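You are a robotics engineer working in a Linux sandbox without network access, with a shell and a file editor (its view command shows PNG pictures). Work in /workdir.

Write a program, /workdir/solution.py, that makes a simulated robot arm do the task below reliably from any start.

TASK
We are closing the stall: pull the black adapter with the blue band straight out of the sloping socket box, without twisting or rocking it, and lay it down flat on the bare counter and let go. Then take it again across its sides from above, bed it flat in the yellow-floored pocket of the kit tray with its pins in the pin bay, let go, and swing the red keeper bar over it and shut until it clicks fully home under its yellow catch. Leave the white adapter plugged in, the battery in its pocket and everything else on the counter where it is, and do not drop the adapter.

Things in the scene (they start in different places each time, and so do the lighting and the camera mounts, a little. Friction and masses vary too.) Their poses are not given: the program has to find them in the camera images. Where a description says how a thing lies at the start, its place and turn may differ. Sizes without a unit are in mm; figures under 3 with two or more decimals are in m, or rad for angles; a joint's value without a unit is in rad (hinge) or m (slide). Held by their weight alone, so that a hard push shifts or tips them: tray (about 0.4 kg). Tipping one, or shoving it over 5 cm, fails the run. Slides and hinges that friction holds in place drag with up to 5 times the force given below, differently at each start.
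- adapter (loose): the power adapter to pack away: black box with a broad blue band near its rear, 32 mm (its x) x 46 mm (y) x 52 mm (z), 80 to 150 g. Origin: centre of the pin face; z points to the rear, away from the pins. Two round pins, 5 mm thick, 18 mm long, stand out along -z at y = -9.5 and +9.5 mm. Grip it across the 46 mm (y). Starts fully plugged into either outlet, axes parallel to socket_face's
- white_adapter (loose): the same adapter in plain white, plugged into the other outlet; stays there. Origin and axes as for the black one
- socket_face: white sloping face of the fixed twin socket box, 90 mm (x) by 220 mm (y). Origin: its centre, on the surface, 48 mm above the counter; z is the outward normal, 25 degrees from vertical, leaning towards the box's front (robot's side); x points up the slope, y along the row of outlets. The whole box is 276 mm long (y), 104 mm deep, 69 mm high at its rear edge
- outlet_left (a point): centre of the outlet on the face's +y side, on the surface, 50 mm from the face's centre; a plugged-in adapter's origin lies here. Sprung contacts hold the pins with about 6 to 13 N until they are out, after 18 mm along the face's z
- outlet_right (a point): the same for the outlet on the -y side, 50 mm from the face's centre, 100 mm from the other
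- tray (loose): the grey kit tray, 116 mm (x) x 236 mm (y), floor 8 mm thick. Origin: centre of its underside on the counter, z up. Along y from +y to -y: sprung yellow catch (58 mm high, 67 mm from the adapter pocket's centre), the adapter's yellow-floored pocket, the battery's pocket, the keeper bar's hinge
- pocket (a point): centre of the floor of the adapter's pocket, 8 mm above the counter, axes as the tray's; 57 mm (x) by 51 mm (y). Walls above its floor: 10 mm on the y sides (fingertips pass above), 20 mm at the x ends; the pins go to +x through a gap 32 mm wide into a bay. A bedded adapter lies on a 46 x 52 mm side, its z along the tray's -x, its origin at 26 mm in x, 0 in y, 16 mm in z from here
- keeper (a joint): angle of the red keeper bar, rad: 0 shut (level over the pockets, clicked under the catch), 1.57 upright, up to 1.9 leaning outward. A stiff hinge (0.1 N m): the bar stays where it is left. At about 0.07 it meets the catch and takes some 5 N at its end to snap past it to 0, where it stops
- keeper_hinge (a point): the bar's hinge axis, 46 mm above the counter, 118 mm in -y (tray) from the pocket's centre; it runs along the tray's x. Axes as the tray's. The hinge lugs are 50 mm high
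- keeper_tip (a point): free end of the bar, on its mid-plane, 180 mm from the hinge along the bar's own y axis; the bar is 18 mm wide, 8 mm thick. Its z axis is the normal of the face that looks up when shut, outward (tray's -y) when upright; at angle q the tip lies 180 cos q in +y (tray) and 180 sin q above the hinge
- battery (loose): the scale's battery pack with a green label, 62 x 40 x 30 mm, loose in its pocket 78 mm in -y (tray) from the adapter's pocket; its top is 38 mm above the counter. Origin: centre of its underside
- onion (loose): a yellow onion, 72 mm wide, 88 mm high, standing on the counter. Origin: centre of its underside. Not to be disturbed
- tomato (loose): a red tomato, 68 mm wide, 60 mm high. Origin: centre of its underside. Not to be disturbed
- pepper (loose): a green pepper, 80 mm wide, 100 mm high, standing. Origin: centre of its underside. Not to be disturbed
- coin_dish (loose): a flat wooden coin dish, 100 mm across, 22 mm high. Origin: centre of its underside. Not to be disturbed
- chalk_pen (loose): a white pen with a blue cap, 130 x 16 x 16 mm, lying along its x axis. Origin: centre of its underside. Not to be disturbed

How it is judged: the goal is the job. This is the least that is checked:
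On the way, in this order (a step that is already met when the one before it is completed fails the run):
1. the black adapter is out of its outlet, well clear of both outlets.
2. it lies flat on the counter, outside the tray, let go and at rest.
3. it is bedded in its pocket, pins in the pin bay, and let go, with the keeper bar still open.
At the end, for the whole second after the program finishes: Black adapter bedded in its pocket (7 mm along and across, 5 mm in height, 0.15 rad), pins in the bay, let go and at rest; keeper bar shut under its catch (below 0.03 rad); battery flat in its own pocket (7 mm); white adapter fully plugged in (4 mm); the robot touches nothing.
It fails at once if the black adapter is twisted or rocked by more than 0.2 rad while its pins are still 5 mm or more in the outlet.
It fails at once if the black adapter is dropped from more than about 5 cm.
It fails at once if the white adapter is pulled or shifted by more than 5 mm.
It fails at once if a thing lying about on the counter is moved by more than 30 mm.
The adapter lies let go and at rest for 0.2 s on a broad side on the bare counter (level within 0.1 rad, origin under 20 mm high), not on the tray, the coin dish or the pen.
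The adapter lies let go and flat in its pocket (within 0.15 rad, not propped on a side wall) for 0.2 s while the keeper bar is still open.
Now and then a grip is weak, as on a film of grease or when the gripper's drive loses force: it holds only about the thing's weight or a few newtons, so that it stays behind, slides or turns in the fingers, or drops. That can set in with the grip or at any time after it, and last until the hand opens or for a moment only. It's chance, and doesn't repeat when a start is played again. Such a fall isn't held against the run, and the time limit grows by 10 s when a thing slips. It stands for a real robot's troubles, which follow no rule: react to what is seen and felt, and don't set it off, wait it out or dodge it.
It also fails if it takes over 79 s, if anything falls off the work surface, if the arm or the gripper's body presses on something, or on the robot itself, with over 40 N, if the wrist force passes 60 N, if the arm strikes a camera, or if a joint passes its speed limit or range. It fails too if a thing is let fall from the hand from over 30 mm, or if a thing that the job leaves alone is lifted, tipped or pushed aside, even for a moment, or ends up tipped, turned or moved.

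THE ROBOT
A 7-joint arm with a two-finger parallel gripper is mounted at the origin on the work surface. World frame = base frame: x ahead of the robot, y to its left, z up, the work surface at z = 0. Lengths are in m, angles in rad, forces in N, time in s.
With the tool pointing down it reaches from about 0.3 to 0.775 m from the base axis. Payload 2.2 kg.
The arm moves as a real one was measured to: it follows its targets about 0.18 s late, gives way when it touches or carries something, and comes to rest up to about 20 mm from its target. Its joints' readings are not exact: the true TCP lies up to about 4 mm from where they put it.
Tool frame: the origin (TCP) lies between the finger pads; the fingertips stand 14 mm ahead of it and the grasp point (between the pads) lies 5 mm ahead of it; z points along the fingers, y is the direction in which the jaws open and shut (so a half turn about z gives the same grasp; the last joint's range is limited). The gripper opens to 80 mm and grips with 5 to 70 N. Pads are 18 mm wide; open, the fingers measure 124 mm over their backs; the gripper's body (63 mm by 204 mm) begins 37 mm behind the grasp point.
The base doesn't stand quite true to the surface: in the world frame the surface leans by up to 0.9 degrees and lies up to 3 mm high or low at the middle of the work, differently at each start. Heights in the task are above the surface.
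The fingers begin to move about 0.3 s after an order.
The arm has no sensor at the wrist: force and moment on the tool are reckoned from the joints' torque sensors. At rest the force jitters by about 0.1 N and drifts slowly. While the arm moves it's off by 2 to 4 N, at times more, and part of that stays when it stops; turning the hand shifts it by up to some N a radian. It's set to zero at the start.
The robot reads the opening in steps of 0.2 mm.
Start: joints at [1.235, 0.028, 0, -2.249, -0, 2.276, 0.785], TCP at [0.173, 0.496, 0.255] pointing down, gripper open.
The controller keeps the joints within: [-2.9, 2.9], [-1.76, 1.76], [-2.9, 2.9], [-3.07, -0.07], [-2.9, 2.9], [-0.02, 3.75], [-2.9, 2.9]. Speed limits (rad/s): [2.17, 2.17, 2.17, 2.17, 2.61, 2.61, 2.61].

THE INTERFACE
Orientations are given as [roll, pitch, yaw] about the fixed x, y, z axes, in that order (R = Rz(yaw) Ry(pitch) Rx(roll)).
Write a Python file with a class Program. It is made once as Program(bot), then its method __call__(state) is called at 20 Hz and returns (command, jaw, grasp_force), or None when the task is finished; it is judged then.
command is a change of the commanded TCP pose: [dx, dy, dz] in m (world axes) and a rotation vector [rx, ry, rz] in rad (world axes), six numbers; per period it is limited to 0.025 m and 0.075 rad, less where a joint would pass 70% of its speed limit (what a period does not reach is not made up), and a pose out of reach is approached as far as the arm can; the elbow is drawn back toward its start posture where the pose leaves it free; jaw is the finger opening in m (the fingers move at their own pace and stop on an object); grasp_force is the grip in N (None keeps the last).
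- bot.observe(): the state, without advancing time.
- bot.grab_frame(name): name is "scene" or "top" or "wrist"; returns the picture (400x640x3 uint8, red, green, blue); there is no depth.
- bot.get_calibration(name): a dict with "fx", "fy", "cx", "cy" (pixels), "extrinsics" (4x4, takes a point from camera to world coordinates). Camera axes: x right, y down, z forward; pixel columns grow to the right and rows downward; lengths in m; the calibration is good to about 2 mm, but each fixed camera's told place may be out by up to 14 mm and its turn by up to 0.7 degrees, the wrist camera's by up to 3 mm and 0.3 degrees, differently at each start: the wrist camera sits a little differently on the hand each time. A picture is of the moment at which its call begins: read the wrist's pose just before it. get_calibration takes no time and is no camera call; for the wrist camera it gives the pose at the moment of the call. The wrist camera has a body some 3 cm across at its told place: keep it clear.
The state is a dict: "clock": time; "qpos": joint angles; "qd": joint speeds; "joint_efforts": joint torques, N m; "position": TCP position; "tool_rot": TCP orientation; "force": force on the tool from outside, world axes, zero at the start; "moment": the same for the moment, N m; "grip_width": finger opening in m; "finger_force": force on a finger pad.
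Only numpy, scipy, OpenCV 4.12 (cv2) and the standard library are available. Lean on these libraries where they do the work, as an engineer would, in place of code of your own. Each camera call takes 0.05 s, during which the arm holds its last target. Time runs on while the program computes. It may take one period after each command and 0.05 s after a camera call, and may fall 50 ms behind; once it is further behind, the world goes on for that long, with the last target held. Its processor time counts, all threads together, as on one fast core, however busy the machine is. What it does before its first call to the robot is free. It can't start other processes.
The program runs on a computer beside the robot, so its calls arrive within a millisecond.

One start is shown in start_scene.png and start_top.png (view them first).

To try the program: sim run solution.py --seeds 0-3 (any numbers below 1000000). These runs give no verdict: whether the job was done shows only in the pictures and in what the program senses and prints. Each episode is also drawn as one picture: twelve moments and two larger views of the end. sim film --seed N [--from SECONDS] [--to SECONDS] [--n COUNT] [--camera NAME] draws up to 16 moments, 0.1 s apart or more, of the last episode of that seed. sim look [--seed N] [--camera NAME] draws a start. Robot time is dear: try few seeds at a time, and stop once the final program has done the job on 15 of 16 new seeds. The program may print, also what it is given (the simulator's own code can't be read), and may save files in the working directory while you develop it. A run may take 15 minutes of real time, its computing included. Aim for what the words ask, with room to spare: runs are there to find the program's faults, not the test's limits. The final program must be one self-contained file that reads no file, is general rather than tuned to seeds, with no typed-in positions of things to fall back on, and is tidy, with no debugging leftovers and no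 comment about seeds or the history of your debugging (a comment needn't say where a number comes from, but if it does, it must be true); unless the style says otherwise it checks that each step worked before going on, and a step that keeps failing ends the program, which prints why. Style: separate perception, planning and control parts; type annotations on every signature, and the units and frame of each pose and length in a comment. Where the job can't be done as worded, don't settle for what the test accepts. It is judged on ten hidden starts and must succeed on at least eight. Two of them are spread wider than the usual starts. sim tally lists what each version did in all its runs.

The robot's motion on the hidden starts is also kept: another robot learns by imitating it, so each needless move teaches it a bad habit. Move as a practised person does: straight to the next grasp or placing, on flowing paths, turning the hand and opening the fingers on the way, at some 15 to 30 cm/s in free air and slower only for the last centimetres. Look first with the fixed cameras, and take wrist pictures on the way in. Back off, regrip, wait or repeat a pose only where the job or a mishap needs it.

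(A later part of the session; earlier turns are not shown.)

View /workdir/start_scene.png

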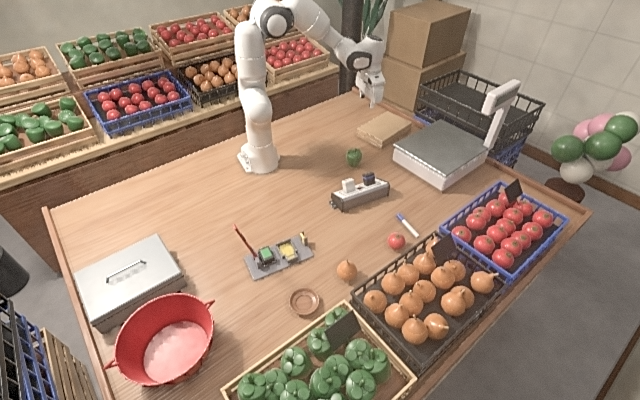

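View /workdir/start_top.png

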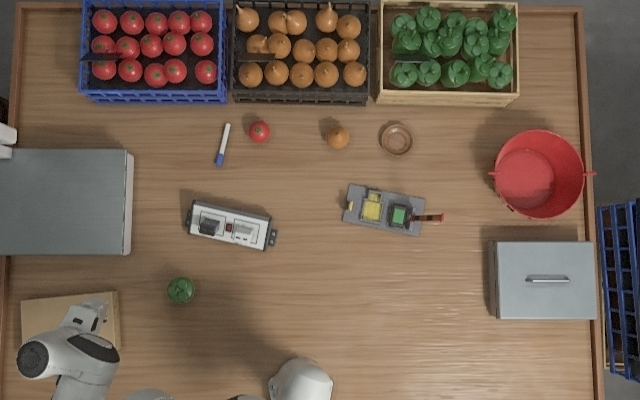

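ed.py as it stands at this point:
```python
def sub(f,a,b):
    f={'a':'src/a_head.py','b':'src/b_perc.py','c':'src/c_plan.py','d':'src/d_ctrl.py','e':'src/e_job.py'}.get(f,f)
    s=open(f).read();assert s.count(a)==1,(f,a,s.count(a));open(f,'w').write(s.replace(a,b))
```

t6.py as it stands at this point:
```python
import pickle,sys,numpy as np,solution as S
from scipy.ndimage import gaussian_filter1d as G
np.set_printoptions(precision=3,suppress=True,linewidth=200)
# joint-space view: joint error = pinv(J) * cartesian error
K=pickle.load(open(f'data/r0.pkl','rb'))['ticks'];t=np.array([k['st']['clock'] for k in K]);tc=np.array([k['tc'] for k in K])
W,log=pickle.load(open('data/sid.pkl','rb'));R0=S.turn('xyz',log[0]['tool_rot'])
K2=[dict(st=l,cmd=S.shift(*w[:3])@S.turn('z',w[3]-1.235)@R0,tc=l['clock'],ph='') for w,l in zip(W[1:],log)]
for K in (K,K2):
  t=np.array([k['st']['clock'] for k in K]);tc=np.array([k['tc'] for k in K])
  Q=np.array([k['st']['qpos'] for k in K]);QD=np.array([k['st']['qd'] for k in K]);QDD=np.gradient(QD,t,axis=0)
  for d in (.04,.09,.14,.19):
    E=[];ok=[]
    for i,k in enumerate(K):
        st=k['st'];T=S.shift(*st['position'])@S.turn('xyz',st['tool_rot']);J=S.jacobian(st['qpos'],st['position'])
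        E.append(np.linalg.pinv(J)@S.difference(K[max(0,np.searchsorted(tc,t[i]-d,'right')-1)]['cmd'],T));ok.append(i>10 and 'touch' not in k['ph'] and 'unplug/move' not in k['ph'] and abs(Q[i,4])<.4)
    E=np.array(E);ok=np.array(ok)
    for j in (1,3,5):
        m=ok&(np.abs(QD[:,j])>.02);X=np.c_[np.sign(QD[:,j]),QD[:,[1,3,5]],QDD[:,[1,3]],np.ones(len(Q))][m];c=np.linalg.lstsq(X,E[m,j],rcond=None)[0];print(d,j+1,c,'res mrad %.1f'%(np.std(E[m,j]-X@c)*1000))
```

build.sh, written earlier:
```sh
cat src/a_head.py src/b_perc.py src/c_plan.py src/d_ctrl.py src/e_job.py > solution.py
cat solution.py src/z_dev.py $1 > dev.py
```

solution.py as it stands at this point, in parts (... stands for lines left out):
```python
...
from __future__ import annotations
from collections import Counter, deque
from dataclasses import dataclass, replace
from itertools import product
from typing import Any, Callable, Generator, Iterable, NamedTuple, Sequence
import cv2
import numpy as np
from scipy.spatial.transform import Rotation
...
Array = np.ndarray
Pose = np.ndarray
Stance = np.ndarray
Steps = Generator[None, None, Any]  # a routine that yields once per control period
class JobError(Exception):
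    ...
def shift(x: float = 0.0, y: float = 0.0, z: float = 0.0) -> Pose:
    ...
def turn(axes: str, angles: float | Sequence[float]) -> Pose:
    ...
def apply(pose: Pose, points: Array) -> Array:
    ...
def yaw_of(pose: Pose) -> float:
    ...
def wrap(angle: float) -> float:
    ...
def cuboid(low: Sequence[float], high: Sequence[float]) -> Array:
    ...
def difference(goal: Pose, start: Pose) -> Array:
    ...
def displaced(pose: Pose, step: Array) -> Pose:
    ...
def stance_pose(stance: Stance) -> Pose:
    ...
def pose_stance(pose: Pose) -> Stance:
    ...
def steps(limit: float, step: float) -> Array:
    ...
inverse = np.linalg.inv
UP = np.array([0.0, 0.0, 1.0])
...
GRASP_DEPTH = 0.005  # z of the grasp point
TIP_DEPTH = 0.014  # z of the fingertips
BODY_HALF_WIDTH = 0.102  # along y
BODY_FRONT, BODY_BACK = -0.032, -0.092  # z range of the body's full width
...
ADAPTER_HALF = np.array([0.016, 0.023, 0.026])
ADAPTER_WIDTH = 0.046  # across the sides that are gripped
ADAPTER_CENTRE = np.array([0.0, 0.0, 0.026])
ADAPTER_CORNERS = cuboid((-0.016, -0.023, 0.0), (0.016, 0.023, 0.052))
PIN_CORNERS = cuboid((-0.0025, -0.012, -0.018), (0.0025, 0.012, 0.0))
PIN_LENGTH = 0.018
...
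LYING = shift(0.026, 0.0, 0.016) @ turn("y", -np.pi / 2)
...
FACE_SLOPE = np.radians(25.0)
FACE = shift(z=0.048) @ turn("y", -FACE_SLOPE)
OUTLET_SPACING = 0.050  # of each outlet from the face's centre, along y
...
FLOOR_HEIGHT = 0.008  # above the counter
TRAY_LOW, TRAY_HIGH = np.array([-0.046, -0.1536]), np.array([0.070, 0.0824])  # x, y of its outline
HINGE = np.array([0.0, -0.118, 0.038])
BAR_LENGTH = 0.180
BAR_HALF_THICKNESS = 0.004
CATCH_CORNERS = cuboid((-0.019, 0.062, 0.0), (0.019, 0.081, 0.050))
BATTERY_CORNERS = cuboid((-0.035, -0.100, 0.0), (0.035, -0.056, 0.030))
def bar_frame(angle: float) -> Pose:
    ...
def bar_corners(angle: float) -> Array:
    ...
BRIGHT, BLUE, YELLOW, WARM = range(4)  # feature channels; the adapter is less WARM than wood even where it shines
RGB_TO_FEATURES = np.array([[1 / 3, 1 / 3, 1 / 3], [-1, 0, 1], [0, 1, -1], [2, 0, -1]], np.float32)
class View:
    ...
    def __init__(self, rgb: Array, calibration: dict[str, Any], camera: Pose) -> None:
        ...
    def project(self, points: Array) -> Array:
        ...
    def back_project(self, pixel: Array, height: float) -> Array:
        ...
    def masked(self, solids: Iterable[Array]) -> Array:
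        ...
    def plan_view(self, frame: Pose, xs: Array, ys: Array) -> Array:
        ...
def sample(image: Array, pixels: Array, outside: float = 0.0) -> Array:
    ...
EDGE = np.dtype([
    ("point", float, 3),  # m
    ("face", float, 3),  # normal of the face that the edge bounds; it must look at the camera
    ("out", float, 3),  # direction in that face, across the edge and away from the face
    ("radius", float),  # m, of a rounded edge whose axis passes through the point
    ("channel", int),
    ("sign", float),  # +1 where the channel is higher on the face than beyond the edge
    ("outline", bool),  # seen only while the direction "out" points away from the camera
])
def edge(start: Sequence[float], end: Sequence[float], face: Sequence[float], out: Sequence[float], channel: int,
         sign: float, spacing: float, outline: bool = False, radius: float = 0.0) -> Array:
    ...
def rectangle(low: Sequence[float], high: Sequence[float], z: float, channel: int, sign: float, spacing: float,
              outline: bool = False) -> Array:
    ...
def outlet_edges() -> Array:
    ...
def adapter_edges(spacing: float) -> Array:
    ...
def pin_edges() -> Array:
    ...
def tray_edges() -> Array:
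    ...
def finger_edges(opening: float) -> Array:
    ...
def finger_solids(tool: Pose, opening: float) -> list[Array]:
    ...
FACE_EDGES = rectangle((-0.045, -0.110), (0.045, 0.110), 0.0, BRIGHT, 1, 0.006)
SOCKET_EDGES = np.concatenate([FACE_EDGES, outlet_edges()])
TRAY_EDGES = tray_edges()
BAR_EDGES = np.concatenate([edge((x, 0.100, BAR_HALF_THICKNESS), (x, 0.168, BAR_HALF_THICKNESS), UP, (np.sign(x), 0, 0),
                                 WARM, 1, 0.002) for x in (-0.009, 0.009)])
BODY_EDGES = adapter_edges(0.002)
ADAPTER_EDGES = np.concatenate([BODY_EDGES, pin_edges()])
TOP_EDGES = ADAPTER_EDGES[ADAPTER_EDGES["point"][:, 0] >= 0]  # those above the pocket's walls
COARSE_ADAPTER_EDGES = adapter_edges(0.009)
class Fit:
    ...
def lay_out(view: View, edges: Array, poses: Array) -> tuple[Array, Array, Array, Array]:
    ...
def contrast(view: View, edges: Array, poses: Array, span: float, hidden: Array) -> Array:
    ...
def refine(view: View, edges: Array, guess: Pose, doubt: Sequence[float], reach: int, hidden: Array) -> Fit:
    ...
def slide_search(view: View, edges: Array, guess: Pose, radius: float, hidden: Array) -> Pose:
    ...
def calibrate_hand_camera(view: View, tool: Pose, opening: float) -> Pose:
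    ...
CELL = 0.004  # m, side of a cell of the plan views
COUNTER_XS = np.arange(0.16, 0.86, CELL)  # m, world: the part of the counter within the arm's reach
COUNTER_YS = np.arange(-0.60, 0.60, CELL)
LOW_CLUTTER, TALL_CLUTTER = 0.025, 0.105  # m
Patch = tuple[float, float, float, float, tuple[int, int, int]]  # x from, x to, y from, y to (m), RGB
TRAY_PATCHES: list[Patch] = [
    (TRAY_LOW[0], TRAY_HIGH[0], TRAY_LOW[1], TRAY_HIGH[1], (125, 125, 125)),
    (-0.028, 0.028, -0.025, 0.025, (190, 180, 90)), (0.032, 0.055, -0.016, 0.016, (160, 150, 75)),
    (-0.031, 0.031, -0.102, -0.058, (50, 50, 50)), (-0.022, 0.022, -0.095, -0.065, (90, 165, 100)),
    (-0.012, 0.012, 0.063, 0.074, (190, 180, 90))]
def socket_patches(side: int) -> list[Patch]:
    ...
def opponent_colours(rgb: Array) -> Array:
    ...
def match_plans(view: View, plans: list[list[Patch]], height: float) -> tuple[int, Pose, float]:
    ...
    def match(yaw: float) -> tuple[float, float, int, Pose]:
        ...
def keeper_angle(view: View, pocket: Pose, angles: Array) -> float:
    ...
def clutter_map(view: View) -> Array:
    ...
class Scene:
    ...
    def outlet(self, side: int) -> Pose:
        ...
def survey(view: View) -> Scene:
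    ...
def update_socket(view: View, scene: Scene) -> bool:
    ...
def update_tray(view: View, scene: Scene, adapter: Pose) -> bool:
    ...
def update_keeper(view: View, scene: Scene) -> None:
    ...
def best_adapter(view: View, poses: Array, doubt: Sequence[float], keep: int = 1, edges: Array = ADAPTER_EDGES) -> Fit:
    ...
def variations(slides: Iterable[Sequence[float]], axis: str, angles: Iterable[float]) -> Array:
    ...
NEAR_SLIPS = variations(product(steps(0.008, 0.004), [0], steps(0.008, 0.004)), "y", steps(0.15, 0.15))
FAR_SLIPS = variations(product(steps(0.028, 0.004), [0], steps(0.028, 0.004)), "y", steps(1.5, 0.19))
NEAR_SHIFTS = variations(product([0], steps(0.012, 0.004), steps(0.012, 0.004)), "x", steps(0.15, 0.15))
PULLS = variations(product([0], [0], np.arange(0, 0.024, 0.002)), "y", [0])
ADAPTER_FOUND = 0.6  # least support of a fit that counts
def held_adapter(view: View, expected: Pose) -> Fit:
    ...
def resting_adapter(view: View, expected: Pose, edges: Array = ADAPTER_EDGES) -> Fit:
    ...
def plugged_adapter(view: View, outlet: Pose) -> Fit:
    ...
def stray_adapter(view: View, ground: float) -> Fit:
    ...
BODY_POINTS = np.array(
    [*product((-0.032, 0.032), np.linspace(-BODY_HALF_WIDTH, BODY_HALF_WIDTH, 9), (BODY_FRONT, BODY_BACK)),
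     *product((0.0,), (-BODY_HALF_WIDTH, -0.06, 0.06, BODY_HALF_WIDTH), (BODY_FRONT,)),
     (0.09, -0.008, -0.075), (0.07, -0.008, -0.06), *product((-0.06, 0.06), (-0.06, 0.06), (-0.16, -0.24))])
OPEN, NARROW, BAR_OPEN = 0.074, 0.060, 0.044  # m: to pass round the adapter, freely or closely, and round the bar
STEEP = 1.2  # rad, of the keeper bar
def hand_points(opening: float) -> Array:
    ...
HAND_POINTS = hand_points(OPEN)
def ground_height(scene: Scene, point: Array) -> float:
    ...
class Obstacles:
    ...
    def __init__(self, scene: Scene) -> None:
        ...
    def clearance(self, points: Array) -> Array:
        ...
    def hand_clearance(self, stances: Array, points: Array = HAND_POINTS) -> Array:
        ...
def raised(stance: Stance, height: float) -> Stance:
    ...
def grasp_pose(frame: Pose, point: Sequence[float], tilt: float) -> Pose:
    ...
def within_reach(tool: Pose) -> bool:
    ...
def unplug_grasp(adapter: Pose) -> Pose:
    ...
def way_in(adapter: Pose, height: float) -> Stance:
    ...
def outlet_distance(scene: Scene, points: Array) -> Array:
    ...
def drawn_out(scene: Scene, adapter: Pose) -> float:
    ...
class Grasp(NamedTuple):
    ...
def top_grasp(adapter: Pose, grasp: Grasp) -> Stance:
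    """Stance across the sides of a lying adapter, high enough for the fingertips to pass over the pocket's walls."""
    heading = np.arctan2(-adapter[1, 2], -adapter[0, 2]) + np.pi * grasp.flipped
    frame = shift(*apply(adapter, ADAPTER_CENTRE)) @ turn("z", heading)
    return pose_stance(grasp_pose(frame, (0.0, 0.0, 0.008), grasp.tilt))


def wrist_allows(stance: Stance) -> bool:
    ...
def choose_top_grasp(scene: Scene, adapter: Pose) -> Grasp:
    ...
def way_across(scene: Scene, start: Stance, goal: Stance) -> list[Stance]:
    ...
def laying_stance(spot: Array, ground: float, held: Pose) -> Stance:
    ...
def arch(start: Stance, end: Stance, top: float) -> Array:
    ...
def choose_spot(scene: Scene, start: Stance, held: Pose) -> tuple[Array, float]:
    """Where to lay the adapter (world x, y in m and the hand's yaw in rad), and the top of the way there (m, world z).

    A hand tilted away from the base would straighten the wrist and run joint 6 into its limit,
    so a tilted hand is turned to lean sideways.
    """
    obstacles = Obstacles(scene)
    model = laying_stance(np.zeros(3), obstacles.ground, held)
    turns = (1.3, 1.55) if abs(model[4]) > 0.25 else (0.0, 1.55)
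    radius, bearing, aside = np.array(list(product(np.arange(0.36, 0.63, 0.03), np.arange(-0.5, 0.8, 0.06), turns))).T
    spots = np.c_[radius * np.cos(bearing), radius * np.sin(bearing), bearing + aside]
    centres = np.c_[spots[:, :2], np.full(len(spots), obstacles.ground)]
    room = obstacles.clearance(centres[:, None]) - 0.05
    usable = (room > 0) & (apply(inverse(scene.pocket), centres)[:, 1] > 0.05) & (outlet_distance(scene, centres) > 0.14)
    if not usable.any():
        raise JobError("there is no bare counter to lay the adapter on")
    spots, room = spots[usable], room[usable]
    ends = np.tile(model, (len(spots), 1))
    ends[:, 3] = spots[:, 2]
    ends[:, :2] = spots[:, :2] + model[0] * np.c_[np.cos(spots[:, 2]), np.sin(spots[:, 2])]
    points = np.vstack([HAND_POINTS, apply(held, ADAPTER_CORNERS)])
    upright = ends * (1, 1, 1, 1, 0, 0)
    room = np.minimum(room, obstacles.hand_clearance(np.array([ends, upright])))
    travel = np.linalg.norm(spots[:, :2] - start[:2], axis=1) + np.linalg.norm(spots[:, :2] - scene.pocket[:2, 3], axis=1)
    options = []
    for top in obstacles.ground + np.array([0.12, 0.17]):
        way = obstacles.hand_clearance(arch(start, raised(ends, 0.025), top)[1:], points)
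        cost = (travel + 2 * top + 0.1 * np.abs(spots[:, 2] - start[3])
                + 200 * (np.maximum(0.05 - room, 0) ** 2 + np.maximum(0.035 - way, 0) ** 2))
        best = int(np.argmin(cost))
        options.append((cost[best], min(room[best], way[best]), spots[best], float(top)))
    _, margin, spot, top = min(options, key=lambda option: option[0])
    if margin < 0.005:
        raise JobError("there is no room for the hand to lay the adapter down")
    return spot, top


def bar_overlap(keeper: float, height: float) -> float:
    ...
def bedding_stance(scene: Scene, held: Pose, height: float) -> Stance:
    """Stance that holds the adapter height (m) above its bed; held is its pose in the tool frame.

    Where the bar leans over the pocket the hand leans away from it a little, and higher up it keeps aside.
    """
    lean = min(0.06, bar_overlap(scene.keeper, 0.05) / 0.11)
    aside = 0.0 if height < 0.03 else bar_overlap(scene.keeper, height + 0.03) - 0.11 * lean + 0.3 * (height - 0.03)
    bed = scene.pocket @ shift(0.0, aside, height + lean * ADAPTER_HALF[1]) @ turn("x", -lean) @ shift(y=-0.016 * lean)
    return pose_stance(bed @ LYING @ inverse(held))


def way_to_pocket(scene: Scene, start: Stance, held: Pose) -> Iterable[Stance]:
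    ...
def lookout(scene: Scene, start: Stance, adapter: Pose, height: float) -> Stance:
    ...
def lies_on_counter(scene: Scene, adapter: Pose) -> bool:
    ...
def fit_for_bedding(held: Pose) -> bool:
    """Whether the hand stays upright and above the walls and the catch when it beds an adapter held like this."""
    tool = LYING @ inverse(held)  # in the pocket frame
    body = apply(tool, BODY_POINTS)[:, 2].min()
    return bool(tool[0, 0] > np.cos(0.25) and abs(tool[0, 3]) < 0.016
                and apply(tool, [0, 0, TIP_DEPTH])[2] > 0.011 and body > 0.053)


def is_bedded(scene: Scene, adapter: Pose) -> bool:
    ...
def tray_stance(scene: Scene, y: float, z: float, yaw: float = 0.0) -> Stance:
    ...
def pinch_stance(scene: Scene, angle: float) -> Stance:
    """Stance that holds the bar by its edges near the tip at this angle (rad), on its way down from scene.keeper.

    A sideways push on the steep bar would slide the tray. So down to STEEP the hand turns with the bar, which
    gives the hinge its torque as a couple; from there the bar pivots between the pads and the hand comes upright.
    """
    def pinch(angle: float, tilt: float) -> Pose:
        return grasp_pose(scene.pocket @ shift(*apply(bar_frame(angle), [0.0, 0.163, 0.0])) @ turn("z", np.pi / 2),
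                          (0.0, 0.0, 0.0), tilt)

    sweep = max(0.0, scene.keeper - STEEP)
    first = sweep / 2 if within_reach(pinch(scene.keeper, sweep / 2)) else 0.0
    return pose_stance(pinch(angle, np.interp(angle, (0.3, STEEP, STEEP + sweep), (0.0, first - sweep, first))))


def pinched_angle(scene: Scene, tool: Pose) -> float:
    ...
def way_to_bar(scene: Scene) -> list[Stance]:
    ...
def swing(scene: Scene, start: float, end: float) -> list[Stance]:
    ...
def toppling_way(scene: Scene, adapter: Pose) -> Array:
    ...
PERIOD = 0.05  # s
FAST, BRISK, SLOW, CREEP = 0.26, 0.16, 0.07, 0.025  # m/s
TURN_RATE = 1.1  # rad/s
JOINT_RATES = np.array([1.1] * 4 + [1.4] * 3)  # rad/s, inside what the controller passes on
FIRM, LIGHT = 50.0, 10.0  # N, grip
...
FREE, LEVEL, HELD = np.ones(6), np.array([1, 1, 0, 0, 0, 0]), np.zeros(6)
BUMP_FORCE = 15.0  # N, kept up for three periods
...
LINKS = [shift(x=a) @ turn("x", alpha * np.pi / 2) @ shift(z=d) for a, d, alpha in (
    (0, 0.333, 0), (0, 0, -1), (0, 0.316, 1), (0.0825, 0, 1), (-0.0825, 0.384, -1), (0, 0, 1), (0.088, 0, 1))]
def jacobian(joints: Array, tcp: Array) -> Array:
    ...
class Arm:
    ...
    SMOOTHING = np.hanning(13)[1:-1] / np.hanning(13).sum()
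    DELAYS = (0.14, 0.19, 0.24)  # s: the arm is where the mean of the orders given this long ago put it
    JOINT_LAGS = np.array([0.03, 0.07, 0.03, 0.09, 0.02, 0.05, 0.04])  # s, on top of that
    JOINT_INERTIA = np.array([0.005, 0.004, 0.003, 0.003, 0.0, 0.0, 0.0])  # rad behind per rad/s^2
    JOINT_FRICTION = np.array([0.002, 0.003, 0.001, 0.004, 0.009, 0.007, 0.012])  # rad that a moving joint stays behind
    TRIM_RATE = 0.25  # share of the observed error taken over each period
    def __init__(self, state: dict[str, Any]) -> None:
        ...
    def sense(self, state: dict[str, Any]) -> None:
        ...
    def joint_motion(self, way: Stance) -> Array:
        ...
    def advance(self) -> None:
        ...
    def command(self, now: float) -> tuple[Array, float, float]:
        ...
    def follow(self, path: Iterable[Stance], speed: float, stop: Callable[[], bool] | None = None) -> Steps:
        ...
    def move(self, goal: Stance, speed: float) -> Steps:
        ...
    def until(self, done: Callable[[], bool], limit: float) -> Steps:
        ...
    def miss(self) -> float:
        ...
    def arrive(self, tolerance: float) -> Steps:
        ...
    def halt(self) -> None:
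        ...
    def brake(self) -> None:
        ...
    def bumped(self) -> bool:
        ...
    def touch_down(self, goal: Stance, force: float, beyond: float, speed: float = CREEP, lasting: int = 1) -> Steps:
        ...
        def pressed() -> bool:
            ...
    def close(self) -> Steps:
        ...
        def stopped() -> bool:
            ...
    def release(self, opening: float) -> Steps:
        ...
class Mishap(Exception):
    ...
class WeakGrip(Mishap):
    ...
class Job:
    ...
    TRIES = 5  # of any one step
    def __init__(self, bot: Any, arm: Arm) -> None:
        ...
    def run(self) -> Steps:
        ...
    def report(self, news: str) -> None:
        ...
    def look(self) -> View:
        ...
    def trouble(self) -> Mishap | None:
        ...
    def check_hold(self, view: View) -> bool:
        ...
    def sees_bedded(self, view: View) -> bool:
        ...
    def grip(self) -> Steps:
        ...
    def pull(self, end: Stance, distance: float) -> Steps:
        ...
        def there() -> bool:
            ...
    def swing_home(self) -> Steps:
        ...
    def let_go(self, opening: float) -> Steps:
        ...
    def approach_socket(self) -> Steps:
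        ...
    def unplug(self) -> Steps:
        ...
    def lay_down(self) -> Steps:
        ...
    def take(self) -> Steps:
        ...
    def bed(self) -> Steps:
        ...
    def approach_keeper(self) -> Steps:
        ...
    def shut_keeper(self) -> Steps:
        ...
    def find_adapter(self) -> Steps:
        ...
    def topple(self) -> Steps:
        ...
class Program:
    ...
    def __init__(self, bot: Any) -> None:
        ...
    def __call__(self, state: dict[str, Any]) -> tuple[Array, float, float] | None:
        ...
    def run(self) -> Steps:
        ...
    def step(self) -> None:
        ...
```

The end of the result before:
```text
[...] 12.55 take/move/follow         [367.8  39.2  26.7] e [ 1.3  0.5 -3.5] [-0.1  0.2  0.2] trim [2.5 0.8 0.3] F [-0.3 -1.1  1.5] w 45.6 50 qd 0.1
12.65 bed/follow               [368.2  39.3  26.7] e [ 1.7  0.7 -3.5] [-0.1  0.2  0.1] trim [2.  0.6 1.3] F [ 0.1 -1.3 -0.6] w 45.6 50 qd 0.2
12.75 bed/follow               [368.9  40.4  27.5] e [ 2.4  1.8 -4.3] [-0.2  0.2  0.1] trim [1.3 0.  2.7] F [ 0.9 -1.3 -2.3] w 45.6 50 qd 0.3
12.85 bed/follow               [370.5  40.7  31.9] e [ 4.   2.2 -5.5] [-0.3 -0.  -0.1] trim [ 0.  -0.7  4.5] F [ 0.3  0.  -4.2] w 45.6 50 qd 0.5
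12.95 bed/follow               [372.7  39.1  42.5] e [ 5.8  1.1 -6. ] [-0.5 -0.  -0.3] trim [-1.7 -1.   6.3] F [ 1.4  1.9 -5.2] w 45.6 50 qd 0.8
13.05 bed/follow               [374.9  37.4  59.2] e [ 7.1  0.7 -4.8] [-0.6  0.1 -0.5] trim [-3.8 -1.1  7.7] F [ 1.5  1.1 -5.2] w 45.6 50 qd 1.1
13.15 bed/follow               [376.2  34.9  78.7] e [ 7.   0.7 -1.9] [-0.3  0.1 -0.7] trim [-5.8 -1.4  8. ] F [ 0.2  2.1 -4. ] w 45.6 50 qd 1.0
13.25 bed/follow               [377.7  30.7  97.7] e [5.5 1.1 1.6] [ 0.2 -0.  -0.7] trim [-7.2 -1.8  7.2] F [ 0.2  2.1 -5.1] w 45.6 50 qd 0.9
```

```bash
cd /workdir; python3 - <<'E'
from ed import sub
sub('c',"(0.0, 0.0, 0.008), grasp.tilt","(0.0, 0.0, 0.0105), grasp.tilt")
sub('c',"[2] > 0.011 and body","[2] > 0.009 and body")
E
sh build.sh; cat kin.py emu.py t1.py; python3 t1.py | cut -c1-200
```

```text
import numpy as np
from scipy.spatial.transform import Rotation as Ro
DH=[(0,.333,0),(0,0,-np.pi/2),(0,.316,np.pi/2),(.0825,0,np.pi/2),(-.0825,.384,-np.pi/2),(0,0,np.pi/2),(.088,0,np.pi/2)]
Q0=np.array([1.235,0.028,0,-2.249,0,2.276,.785])
def fk(q,all=False):
    T=np.eye(4);Ts=[]
    for (a,d,al),t in zip(DH,q):
        c,s,ca,sa=np.cos(t),np.sin(t),np.cos(al),np.sin(al)
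        T=T@np.array([[c,-s,0,a],[s*ca,c*ca,-sa,-d*sa],[s*sa,c*sa,ca,d*ca],[0,0,0,1]]);Ts.append(T)
    E=np.eye(4);E[:3,:3]=Ro.from_euler('z',-np.pi/4).as_matrix();E[2,3]=.107+.0986
    return (T@E,Ts) if all else T@E
def ik(p,R,q=None):
    q=Q0.copy() if q is None else q.copy()
    for i in range(300):
        T,Ts=fk(q,True)
        e=np.r_[p-T[:3,3],Ro.from_matrix(R@T[:3,:3].T).as_rotvec()]
        J=np.array([np.r_[np.cross(t[:3,2],T[:3,3]-t[:3,3]),t[:3,2]] for t in Ts]).T
        Ji=J.T@np.linalg.inv(J@J.T+1e-4*np.eye(6))
        d=Ji@e+(np.eye(7)-Ji@J)@(0.1*(Q0-q)*np.array([0,0,1,0,0,0,0]))
        q+=d*min(1,.1/np.abs(d).max())
    return q,np.linalg.norm(e)
def tool(yaw,th): return Ro.from_euler('z',yaw).as_matrix()@Ro.from_euler('y',-th).as_matrix()@np.diag([1,-1,-1.])
if __name__=='__main__':
    np.set_printoptions(precision=2,suppress=True)
    import pickle
    for s in range(4):
        d=pickle.load(open(f'data/s{s}.pkl','rb'));st=d['state']
        T=fk(st['qpos']);print((T[:3,3]-st['position'])*1000)
        print((np.linalg.inv(T)@d['wrist_cal']['extrinsics'])[:3]*[1,1,1,1000],d['wrist_cal']['fx'],d['wrist_cal']['cx'])
    for th in (-20,-30):
        for p in [(.4,.35),(.55,.3),(.65,.15),(.68,.3)]:
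            for yaw in (-.35,.35):
                print('grasp',th,p,yaw,*ik(np.r_[p,.08],tool(yaw,np.radians(th))),ik(np.r_[p,.18],tool(yaw,np.radians(th)))[1].round(3))
    for th in (35,45):
        for p in [(.35,0),(.4,0),(.45,0),(.5,0),(.55,0),(.4,.15)]:
            print('lay',th,p,*ik(np.r_[p,.016],tool(0,np.radians(th))))
import pickle,numpy as np
from kin import *
LO=np.array([-2.9,-1.76,-2.9,-3.07,-2.9,-.02,-2.9]);HI=np.array([2.9,1.76,2.9,-.07,2.9,3.75,2.9]);V=np.array([2.17]*4+[2.61]*3)*.7*.05
def jac(q):
    T,Ts=fk(q,True)
    return T,np.array([np.r_[np.cross(t[:3,2],T[:3,3]-t[:3,3]),t[:3,2]] for t in Ts]).T
def step(q,c,k,mask,lam=1e-4):
    T=fk(q);p=T[:3,3]+c[:3];R=Ro.from_rotvec(c[3:]).as_matrix()@T[:3,:3];q0=q.copy()
    for i in range(3):
        T,J=jac(q);e=np.r_[p-T[:3,3],Ro.from_matrix(R@T[:3,:3].T).as_rotvec()]
        Ji=J.T@np.linalg.inv(J@J.T+lam*np.eye(6));d=Ji@e
        if i==0:d+=(np.eye(7)-np.linalg.pinv(J)@J)@(k*(Q0-q)*mask)
        q=np.clip(q+d,LO+.05,HI-.05)
    d=q-q0;s=max(1,(np.abs(d)/V).max());return q0+d/s
if __name__=='__main__':
    np.set_printoptions(precision=2,suppress=True,linewidth=200)
    log,fr=pickle.load(open('data/ex.pkl','rb'))
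    for st,_,_ in log[38:62:2]+log[-100::20]: print(st['clock'],st['qpos'].round(3))
    for mask in ([0,0,1,0,0,0,0],[1]*7,[0,1,1,1,1,1,0],[0,1,1,1,1,1,1],[0,0,1,0,1,0,0],[0,1,1,1,0,0,0]):
      for k in (.02,.05,.1,.2):
        q=log[0][0]['qpos'].copy();Q=[]
        for a,b in zip(log[:-1],log[1:]):
            c=np.r_[b[1]-a[1],(Ro.from_rotvec(b[2])*Ro.from_rotvec(a[2]).inv()).as_rotvec()]
            q=step(q,c,k,np.array(mask));Q.append(q)
        Q=np.array(Q);M=np.array([l[0]['qpos'] for l in log])
        E=Q[:-3]-M[4:]
        print(mask,k,np.sqrt((E[:150]**2).mean()).round(3),np.sqrt((E**2).mean(0)))
import pickle,time,solution as S
from solution import *
from dv import *
np.set_printoptions(precision=1,suppress=True,linewidth=200)
A=[];B=[];F=[];D=[]
for s in range(16):
    d=pickle.load(open(f'data/s{s}.pkl','rb'));t=time.process_time()
    v=View(d['top'],d['top_cal'],d['top_cal']['extrinsics']);sc=survey(v);t=time.process_time()-t
    st=d['state'];tool=shift(*st['position'])@turn('xyz',st['tool_rot']);w=View(d['wrist'],d['wrist_cal'],d['wrist_cal']['extrinsics'])
    f=refine(w,finger_edges(st['grip_width']),tool,(0.003,)*3+(1e-4,)*3,14,w.hidden);D.append((inverse(tool)@f.pose)[:3,3]*1000)
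    print(s,'%.2f'%t,sc.face[:2,3]*1000,'%.2f'%yaw_of(sc.face),sc.side,sc.pocket[:2,3]*1000,'%.2f q=%.2f'%(yaw_of(sc.pocket),sc.keeper),'%.2f %.2f'%(match_plans(v,[socket_patches(-1),socket_patches(1)],.048)[2],match_plans(v,[TRAY_PATCHES],.008)[2]),D[-1],round(f.support,2))
    im=draw(S,v,[(SOCKET_EDGES[::2],sc.face,(0,0,255)),(TRAY_EDGES[::2],sc.pocket,(255,0,0))])
    cv2.circle(im,tuple((v.project(apply(sc.pocket@bar_frame(sc.keeper),[0,.18,0]))*2+.5).astype(int)),3,(0,255,0),-1)
    A.append(im[260:560,280:980])
    p=v.plan_view(shift(z=.02),COUNTER_XS,COUNTER_YS)[:,:,::-1].copy();p[sc.clutter>0,0]=255;p[sc.clutter>.05,2]=0;B.append(cv2.resize(p[::-1,::-1].astype('u1'),None,fx=1.4,fy=1.4))
    F.append(draw(S,w,[(finger_edges(st['grip_width'])[::3],f.pose,(0,0,255))],(120,290,580,360),2))
print(np.mean(D,0),np.std(D,0))
cv2.imwrite('m.png',grid(A[:15],3));cv2.imwrite('m2.png',grid(B,4));cv2.imwrite('m3.png',grid(F,2))
np.set_printoptions(precision=2)
for s in range(16):
    d=pickle.load(open(f'data/s{s}.pkl','rb'));v=View(d['top'],d['top_cal'],d['top_cal']['extrinsics']);sc=survey(v)
    ad=sc.outlet(sc.side);g=unplug_grasp(ad);held=inverse(g)@ad;st=pose_stance(shift(*.055*sc.face[:3,2])@g);t=time.process_time()
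    spot,top=choose_spot(sc,st,held);t=time.process_time()-t;e=laying_stance(spot,0,held);print(s,st,e,top,'%.3f'%t)
    c=lambda p:tuple(np.round([(COUNTER_YS[-1]-p[1])/CELL*1.4,(COUNTER_XS[-1]-p[0])/CELL*1.4]).astype(int))
    for p in apply(stance_pose(e),HAND_POINTS):cv2.circle(B[s],c(p),1,(0,255,0),-1)
    cv2.circle(B[s],c(spot),5,(0,0,0),-1)
cv2.imwrite('m2.png',grid(B,4))
0 0.30 [456.2 307.9] -0.32 -1 [ 409.9 -256.5] 0.21 q=1.48 0.74 0.84 [-1.3  1.4 -0.2] 0.88
1 0.20 [438.  308.7] 0.28 -1 [ 575.  -242.1] -0.22 q=1.53 0.69 0.84 [-1.2 -2.1  0.4] 0.88
2 0.21 [512.2 328.4] -0.24 -1 [491.7 -90.2] 0.28 q=1.65 0.70 0.79 [-2.   0.6  0.9] 0.98
3 0.20 [465.7 206.5] 0.04 -1 [ 559.8 -231.5] -0.13 q=1.86 0.67 0.84 [ 0.8  0.5 -0.7] 0.98
4 0.20 [624.4 137.2] -0.28 -1 [ 476.3 -183. ] 0.27 q=1.83 0.77 0.84 [0.8 0.3 3.1] 0.98
5 0.20 [530.1 166.6] -0.12 1 [ 479.  -256.2] -0.08 q=1.54 0.78 0.86 [2.2 0.8 2.3] 0.87
6 0.20 [469.2 292. ] -0.08 1 [ 434.6 -121.1] -0.26 q=1.44 0.78 0.86 [ 0.3  1.2 -1.4] 0.96
7 0.19 [566.3 172.9] -0.16 -1 [ 443.1 -285.6] 0.30 q=1.50 0.69 0.85 [-0.1 -0.9  0.7] 0.88
8 0.19 [505.2 230.5] 0.16 1 [ 477.1 -153.4] -0.16 q=1.48 0.75 0.84 [-0.9 -1.3  0.8] 0.81
9 0.20 [607.5 174.1] 0.16 1 [612.9 -98.3] -0.12 q=1.74 0.71 0.85 [ 0.3  1.3 -0.2] 0.98
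10 0.20 [547.5 253.9] -0.24 -1 [464.9 -90.4] -0.22 q=1.80 0.75 0.85 [-1.5 -1.5  1.8] 0.88
11 0.20 [520.6 137.9] -0.28 1 [ 538.1 -211. ] 0.11 q=1.48 0.76 0.84 [-2.1  0.8  1.6] 0.96
12 0.20 [520.2 311.8] -0.20 -1 [ 423.1 -255.9] -0.03 q=1.84 0.75 0.80 [ 1.3  0.1 -1.2] 1.0
13 0.20 [554.1 232.1] -0.12 -1 [ 543.4 -235.1] 0.01 q=1.77 0.73 0.83 [ 0.2  1.6 -0.7] 0.92
14 0.20 [449.7 179.3] 0.24 1 [ 594.  -120.4] -0.15 q=1.81 0.74 0.84 [-1.   1.1  0.1] 0.98
15 0.21 [511.4 207.1] -0.28 1 [ 438.1 -266.2] -0.07 q=1.83 0.73 0.83 [ 1.  -2.4 -1.4] 0.92
[-0.2  0.1  0.4] [1.2 1.3 1.3]
0 [ 0.41  0.27  0.13 -0.32 -0.44  0.  ] [ 0.41 -0.06  0.02  1.16  0.7   0.  ] 0.12 0.010
1 [ 0.42  0.25  0.13  0.28 -0.44  0.  ] [ 0.51 -0.02  0.02  1.28  0.7   0.  ] 0.12 0.010
2 [ 0.47  0.29  0.13 -0.24 -0.44  0.  ] [0.41 0.09 0.02 1.52 0.7  0.  ] 0.12 0.007
3 [ 0.44  0.16  0.13  0.04 -0.44  0.  ] [ 0.41 -0.06  0.02  1.16  0.7   0.  ] 0.12 0.007
4 [ 0.58  0.1   0.13 -0.28 -0.44  0.  ] [0.39 0.01 0.02 1.34 0.7  0.  ] 0.12 0.010
5 [ 0.51  0.22  0.13 -0.12 -0.44  0.  ] [ 0.47 -0.07  0.02  1.16  0.7   0.  ] 0.17 0.008
6 [ 0.44  0.34  0.13 -0.08 -0.44  0.  ] [0.51 0.04 0.02 1.4  0.7  0.  ] 0.17 0.007
7 [ 0.53  0.13  0.13 -0.16 -0.44  0.  ] [ 0.47 -0.07  0.02  1.16  0.7   0.  ] 0.12 0.011
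8 [ 0.47  0.27  0.13  0.16 -0.44  0.  ] [0.36 0.03 0.02 1.4  0.7  0.  ] 0.17 0.006
9 [ 0.57  0.22  0.13  0.16 -0.44  0.  ] [0.42 0.01 0.02 1.34 0.7  0.  ] 0.12 0.007
10 [ 0.51  0.21  0.13 -0.24 -0.44  0.  ] [0.35 0.07 0.02 1.52 0.7  0.  ] 0.12 0.007
11 [ 0.5   0.19  0.13 -0.28 -0.44  0.  ] [ 0.38 -0.06  0.02  1.16  0.7   0.  ] 0.17 0.008
12 [ 0.48  0.27  0.13 -0.2  -0.44  0.  ] [ 0.45 -0.04  0.02  1.22  0.7   0.  ] 0.12 0.012
13 [ 0.52  0.19  0.13 -0.12 -0.44  0.  ] [ 0.51 -0.02  0.02  1.28  0.7   0.  ] 0.12 0.011
14 [ 0.41  0.22  0.13  0.24 -0.44  0.  ] [ 0.36 -0.03  0.02  1.22  0.7   0.  ] 0.17 0.005
15 [ 0.5   0.26  0.13 -0.28 -0.44  0.  ] [ 0.47 -0.07  0.02  1.16  0.7   0.  ] 0.17 0.011
```

```bash
cd /workdir; cat > t6.py <<'E'
import numpy as np,solution as S,sys
from solution import *
from kin import fk,Q0
from emu import step,LO,HI
np.set_printoptions(precision=2,suppress=True,linewidth=220)
rng=np.random.default_rng(int(sys.argv[1]))
for n in range(40):
    ex=lambda a,b:a+(b-a)*rng.beta(.5,.5)
    box=shift(ex(.40,.67),ex(.11,.37))@turn('z',ex(-.45,.45));tr=shift(ex(.37,.66),ex(-.33,-.06),.008)@turn('z',ex(-.45,.45))
    if np.hypot(*box[:2,3])>.72 or np.hypot(*tr[:2,3])>.70 or np.linalg.norm(box[:2,3]-tr[:2,3])<.26: continue
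    sc=Scene(box@FACE,rng.choice([-1,1]),tr,ex(1.38,1.9),np.zeros((len(COUNTER_XS),len(COUNTER_YS)),np.float64))
    ad=sc.outlet(sc.side);g=unplug_grasp(ad);held=inverse(g)@ad
    desc='box %s %.2f %d tray %s %.2f q %.2f'%(box[:2,3],yaw_of(box),sc.side,tr[:2,3],yaw_of(tr),sc.keeper)
    try:
        P=[('in',[way_in(ad,h) for h in(.14,.085,.05,0)])];st=pose_stance(shift(*.06*sc.face[:3,2])@g);P.append(('pull',[st]))
        spot,top=choose_spot(sc,st,held);e=laying_stance(spot,0,held);P.append(('lay',[*arch(st,raised(e,.035),top),e]))
        a=stance_pose(e)@held;gr=choose_top_grasp(sc,a);t=top_grasp(a,gr);P.append(('take',[raised(t,.04),t,raised(t,.025)]));h=inverse(stance_pose(t))@a
        P.append(('bed',[*way_to_pocket(sc,raised(t,.025),h),*[bedding_stance(sc,h,z) for z in(.055,.035,.024,0)]]))
        P.append(('up',[raised(P[-1][1][-1],.022),tray_stance(sc,bar_overlap(sc.keeper,.1)+.01,.1),tray_stance(sc,.03,.15,.3),*way_to_bar(sc),pinch_stance(sc,sc.keeper)]))
        P.append(('swing',[*swing(sc,sc.keeper,STEEP),*swing(sc,STEEP,0)]))
    except JobError as x: print(desc,x);continue
    q=Q0.copy();cur=pose_stance(fk(q));out=[]
    for name,path in P:
        miss=0;mar=np.full(7,9.);gap=9
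        for goal in path:
            N=int(max(np.linalg.norm((goal-cur)[:3])/.008,np.linalg.norm((goal-cur)[3:])/.04))+1
            for s in np.linspace(cur,goal,N+1)[1:]:
                T=stance_pose(s);q=step(q,difference(T,fk(q)),.05,np.ones(7));miss=max(miss,np.linalg.norm(difference(T,fk(q))*[1,1,1,.1,.1,.1]));mar=np.minimum(mar,np.minimum(q-LO,HI-q))
                if name in('bed','up'):
                    b=apply(inverse(T)@sc.pocket@bar_frame(sc.keeper),[(x,y,.0) for x in(-.009,.009) for y in np.arange(0,.185,.005)])
                    gap=min(gap,np.linalg.norm(np.maximum(0,np.abs(b-(0,0,-.062))-(.032,.102,.03)),axis=1).min()-.004)
            cur=goal
        if miss>.002 or mar.min()<.12 or gap<.003: out.append('%s miss %.0fmm j%d %.2f gap %.0f'%(name,miss*1000,mar.argmin()+1,mar.min(),min(gap*1000,99)))
    print(desc,'top %.2f'%top,gr if gr!=Grasp() else '',out)
E
python3 t6.py 0
```

```text
box [0.63 0.33] -0.08 -1 tray [ 0.66 -0.06] 0.40 q 1.78 top 0.12  []
box [0.67 0.12] 0.02 1 tray [ 0.51 -0.09] 0.14 q 1.53 top 0.12  ['lay miss 6mm j4 0.63 gap 99']
box [0.48 0.17] -0.07 -1 tray [ 0.64 -0.06] -0.39 q 1.81 top 0.12  ['lay miss 6mm j4 0.23 gap 99', 'take miss 9mm j4 0.25 gap 99']
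box [0.47 0.36] 0.28 -1 tray [ 0.38 -0.29] -0.41 q 1.86 top 0.12  []
box [0.56 0.29] -0.17 -1 tray [ 0.44 -0.32] -0.45 q 1.89 top 0.12  []
box [0.61 0.16] -0.16 1 tray [ 0.6  -0.28] -0.17 q 1.44 top 0.17  ['bed miss 0mm j2 0.96 gap 3', 'up miss 0mm j2 0.97 gap 3']
box [0.41 0.22] 0.06 -1 tray [ 0.57 -0.32] 0.23 q 1.87 top 0.12  ['lay miss 5mm j4 0.37 gap 99']
box [0.65 0.23] 0.44 1 tray [ 0.46 -0.28] -0.44 q 1.40 top 0.12  ['bed miss 0mm j4 0.51 gap -1', 'up miss 0mm j4 0.81 gap -1']
box [0.61 0.37] 0.02 1 tray [ 0.63 -0.11] 0.18 q 1.89 top 0.17  ['lay miss 8mm j4 0.82 gap 99']
box [0.64 0.3 ] -0.22 1 tray [ 0.5  -0.06] 0.29 q 1.76 top 0.17  ['lay miss 27mm j4 0.53 gap 99']
box [0.45 0.11] -0.32 -1 tray [ 0.45 -0.23] -0.39 q 1.40 top 0.12  ['lay miss 13mm j4 0.11 gap 99', 'take miss 2mm j4 0.24 gap 99', 'bed miss 1mm j4 0.29 gap -1', 'up miss 0mm j3 0.68 gap -1']
box [0.62 0.19] -0.33 -1 tray [ 0.65 -0.07] 0.05 q 1.56 top 0.12  ['lay miss 4mm j4 0.59 gap 99']
box [0.55 0.36] 0.45 -1 tray [ 0.38 -0.15] -0.33 q 1.65 top 0.12  []
box [0.42 0.27] 0.38 -1 tray [ 0.37 -0.32] -0.40 q 1.77 top 0.12  ['lay miss 11mm j4 0.24 gap 99', 'take miss 2mm j4 0.36 gap 99']
box [0.62 0.17] -0.40 -1 tray [ 0.38 -0.12] 0.44 q 1.43 top 0.12  ['lay miss 15mm j4 0.38 gap 99', 'take miss 5mm j4 0.35 gap 99', 'bed miss 0mm j4 0.25 gap 2', 'up miss 0mm j4 0.28 gap 2', 'swing miss 36mm j4 0.26 gap 99']
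box [0.42 0.31] 0.31 -1 tray [ 0.65 -0.18] -0.42 q 1.54 top 0.12  []
box [0.56 0.28] 0.20 1 tray [ 0.4  -0.08] -0.19 q 1.78 top 0.12  ['lay miss 23mm j4 0.39 gap 99', 'take miss 6mm j4 0.34 gap 99']
box [0.41 0.19] 0.31 -1 tray [ 0.39 -0.08] -0.40 q 1.87 top 0.12  []
box [0.4  0.34] 0.13 1 tray [ 0.48 -0.18] -0.24 q 1.73 top 0.17  ['lay miss 3mm j4 0.36 gap 99']
box [0.54 0.25] -0.05 1 tray [ 0.58 -0.27] -0.44 q 1.86 top 0.17  []
box [0.4  0.12] 0.07 1 tray [ 0.39 -0.26] 0.34 q 1.87 top 0.17  []
box [0.4  0.27] -0.30 -1 tray [ 0.59 -0.28] 0.34 q 1.53 top 0.12  ['lay miss 23mm j4 0.35 gap 99']
box [0.51 0.17] 0.11 -1 tray [ 0.55 -0.3 ] -0.37 q 1.68 top 0.12  ['lay miss 9mm j4 0.59 gap 99']
box [0.55 0.3 ] 0.37 -1 tray [ 0.66 -0.23] -0.21 q 1.58 top 0.12  []
box [0.62 0.35] -0.45 1 tray [ 0.52 -0.17] -0.42 q 1.46 top 0.17  ['lay miss 10mm j6 0.71 gap 99', 'bed miss 0mm j4 0.84 gap 3']
box [0.65 0.19] -0.25 -1 tray [ 0.58 -0.08] -0.40 q 1.45 top 0.12  ['lay miss 9mm j4 0.46 gap 99', 'take miss 2mm j4 0.44 gap 99', 'bed miss 0mm j4 0.43 gap 3', 'up miss 0mm j4 0.94 gap 3']
box [0.42 0.16] -0.12 1 tray [ 0.45 -0.23] -0.23 q 1.89 top 0.17  []
box [0.49 0.37] 0.21 -1 tray [ 0.4  -0.14] -0.15 q 1.90 top 0.12  ['lay miss 17mm j4 0.49 gap 99']
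box [0.63 0.34] -0.14 -1 tray [ 0.56 -0.14] 0.22 q 1.86 top 0.12  ['lay miss 6mm j4 0.81 gap 99']
box [0.45 0.14] -0.26 1 tray [ 0.37 -0.22] -0.41 q 1.44 top 0.17  ['lay miss 10mm j4 0.48 gap 99', 'bed miss 0mm j4 0.44 gap 3', 'up miss 0mm j4 0.44 gap 3']
```

```bash
cd /workdir; python3 - <<'E'
from ed import sub
sub('c',"lean = min(0.06, ","lean = min(0.09, ")
E
sh build.sh; sed -i 's#/.008,#/.003,#; s#/.04))#/.015))#; s#,.05,np.ones#,.02,np.ones#' t6.py; (python3 t6.py 0; python3 t6.py 1) | grep -v '\[\]'
```

```text
box [0.61 0.16] -0.16 1 tray [ 0.6  -0.28] -0.17 q 1.44 top 0.17  ['bed miss 0mm j2 0.96 gap 3', 'up miss 0mm j2 0.96 gap 3']
box [0.65 0.23] 0.44 1 tray [ 0.46 -0.28] -0.44 q 1.40 top 0.12  ['bed miss 0mm j4 0.51 gap 2', 'up miss 0mm j4 0.81 gap 2']
box [0.45 0.11] -0.32 -1 tray [ 0.45 -0.23] -0.39 q 1.40 top 0.12  ['lay miss 0mm j4 0.10 gap 99', 'bed miss 0mm j4 0.29 gap 1', 'up miss 0mm j3 0.68 gap 2']
box [0.62 0.17] -0.40 -1 tray [ 0.38 -0.12] 0.44 q 1.43 top 0.12  ['bed miss 0mm j4 0.25 gap 2', 'up miss 0mm j4 0.28 gap 3', 'swing miss 4mm j4 0.27 gap 99']
box [0.62 0.35] -0.45 1 tray [ 0.52 -0.17] -0.42 q 1.46 top 0.17  ['bed miss 0mm j4 0.84 gap 3']
box [0.65 0.19] -0.25 -1 tray [ 0.58 -0.08] -0.40 q 1.45 top 0.12  ['bed miss 0mm j4 0.43 gap 3', 'up miss 0mm j4 0.94 gap 3']
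box [0.45 0.14] -0.26 1 tray [ 0.37 -0.22] -0.41 q 1.44 top 0.17  ['bed miss 0mm j4 0.44 gap 3', 'up miss 0mm j4 0.44 gap 3']
box [0.67 0.26] -0.44 1 tray [ 0.4 -0.2] 0.42 q 1.41 top 0.17  ['bed miss 0mm j4 0.38 gap 2', 'up miss 0mm j4 0.40 gap 2']
box [0.63 0.31] 0.45 1 tray [ 0.5  -0.09] -0.36 q 1.43 top 0.12  ['bed miss 0mm j4 0.58 gap 2', 'up miss 0mm j4 0.70 gap 3']
box [0.4  0.33] -0.36 1 tray [ 0.41 -0.07] 0.01 q 1.39 top 0.12  ['bed miss 0mm j4 0.37 gap 0', 'up miss 0mm j4 0.37 gap 1']
box [0.56 0.17] -0.43 -1 tray [ 0.5  -0.25] 0.44 q 1.41 top 0.12  ['bed miss 0mm j4 0.61 gap 2', 'up miss 0mm j4 0.81 gap 2']
box [0.41 0.11] -0.44 -1 tray [ 0.46 -0.31] -0.15 q 1.43 top 0.12  ['lay miss 0mm j4 0.06 gap 99', 'bed miss 0mm j4 0.30 gap 2', 'up miss 0mm j3 0.67 gap 3']
box [0.66 0.13] -0.09 -1 tray [ 0.51 -0.21] -0.39 q 1.42 top 0.12  ['bed miss 0mm j4 0.80 gap 2', 'up miss 0mm j4 0.85 gap 2']
box [0.65 0.19] -0.22 1 tray [ 0.53 -0.07] -0.39 q 1.41 top 0.12  ['bed miss 0mm j4 0.41 gap 2', 'up miss 0mm j4 0.78 gap 2']
box [0.41 0.28] 0.39 1 tray [ 0.42 -0.31] 0.19 q 1.38 top 0.17  ['bed miss 0mm j4 0.57 gap -1', 'up miss 0mm j3 0.70 gap -0']
```

```bash
cd /workdir; sed -i "s#or gap<.003#or gap<-.002#; s#mar.min()<.12#mar.min()<.22#; s#print(desc,'top %.2f'%top#print(desc,'top %.2f'%top,spot#" t6.py; (python3 t6.py 0; python3 t6.py 1; python3 t6.py 2) | grep -v '\[\]'
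```

```text
box [0.45 0.11] -0.32 -1 tray [ 0.45 -0.23] -0.39 q 1.40 top 0.12 [ 0.35 -0.09  1.04]  ['lay miss 0mm j4 0.10 gap 99']
box [0.62 0.17] -0.40 -1 tray [ 0.38 -0.12] 0.44 q 1.43 top 0.12 [0.38 0.09 1.52]  ['swing miss 4mm j4 0.27 gap 99']
box [0.43 0.35] -0.35 -1 tray [ 0.38 -0.28] -0.39 q 1.61 top 0.12 [ 0.38 -0.08  1.1 ]  ['lay miss 0mm j4 0.20 gap 99']
box [0.41 0.11] -0.44 -1 tray [ 0.46 -0.31] -0.15 q 1.43 top 0.12 [ 0.33 -0.13  0.92]  ['lay miss 0mm j4 0.06 gap 99']
box [0.57 0.13] -0.31 -1 tray [ 0.37 -0.19] 0.31 q 1.54 top 0.12 [ 0.36 -0.01  1.28]  ['bed miss 0mm j4 0.22 gap 9']
box [0.52 0.37] -0.09 1 tray [ 0.64 -0.29] 0.39 q 1.75 top 0.17 [ 0.59 -0.08  1.16]  ['up miss 12mm j4 0.38 gap 16', 'swing miss 308mm j4 0.05 gap 99']
box [0.45 0.2 ] -0.18 -1 tray [ 0.61 -0.33] 0.29 q 1.79 top 0.12 [ 0.5 -0.1  1.1]  ['up miss 5mm j4 0.38 gap 16', 'swing miss 5mm j4 0.38 gap 99']
box [0.4  0.18] -0.40 -1 tray [ 0.4  -0.31] -0.20 q 1.89 top 0.12 [ 0.41 -0.11  1.04]  ['lay miss 0mm j4 0.20 gap 99']
box [0.46 0.13] -0.32 1 tray [ 0.64 -0.07] 0.29 q 1.38 top 0.17 [ 0.35 -0.07  1.1 ]  ['lay miss 0mm j4 0.09 gap 99']
```

```bash
cd /workdir; python3 - <<'E'
from ed import sub
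sub('c',"    first = sweep / 2 if within_reach(pinch(scene.keeper, sweep / 2)) else 0.0\n","    first = next((tilt for tilt in (sweep / 2, 0.0, -0.2) if within_reach(pinch(scene.keeper, tilt))), -0.4)\n")
sub('c','''    travel = np.linalg.norm(spots[:, :2] - start[:2], axis=1) + np.linalg.norm(spots[:, :2] - scene.pocket[:2, 3], axis=1)
''','''    travel = sum(np.linalg.norm(spots[:, :2] - place, axis=1) for place in (start[:2], scene.pocket[:2, 3]))
    cramped = np.maximum(0.40 - np.linalg.norm(spots[:, :2], axis=1), 0)  # the elbow folds up near the base
''')
sub('c',"cost = (travel + 2 * top +","cost = (travel + 2 * top + 3 * cramped +")
E
sh build.sh; (python3 t6.py 0; python3 t6.py 1; python3 t6.py 2; python3 t6.py 3) | grep -v '\[\]'
```

```text
box [0.62 0.17] -0.40 -1 tray [ 0.38 -0.12] 0.44 q 1.43 top 0.12 [0.38 0.09 1.52]  ['swing miss 4mm j4 0.27 gap 99']
box [0.4  0.18] -0.40 -1 tray [ 0.4  -0.31] -0.20 q 1.89 top 0.12 [ 0.41 -0.11  1.04]  ['lay miss 0mm j4 0.20 gap 99']
box [0.46 0.13] -0.32 1 tray [ 0.64 -0.07] 0.29 q 1.38 top 0.17 [ 0.38 -0.08  1.1 ]  ['lay miss 0mm j4 0.17 gap 99']
box [0.42 0.17] -0.15 1 tray [ 0.39 -0.33] -0.36 q 1.38 top 0.17 [ 0.41 -0.11  1.04]  ['lay miss 0mm j4 0.22 gap 99']
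```

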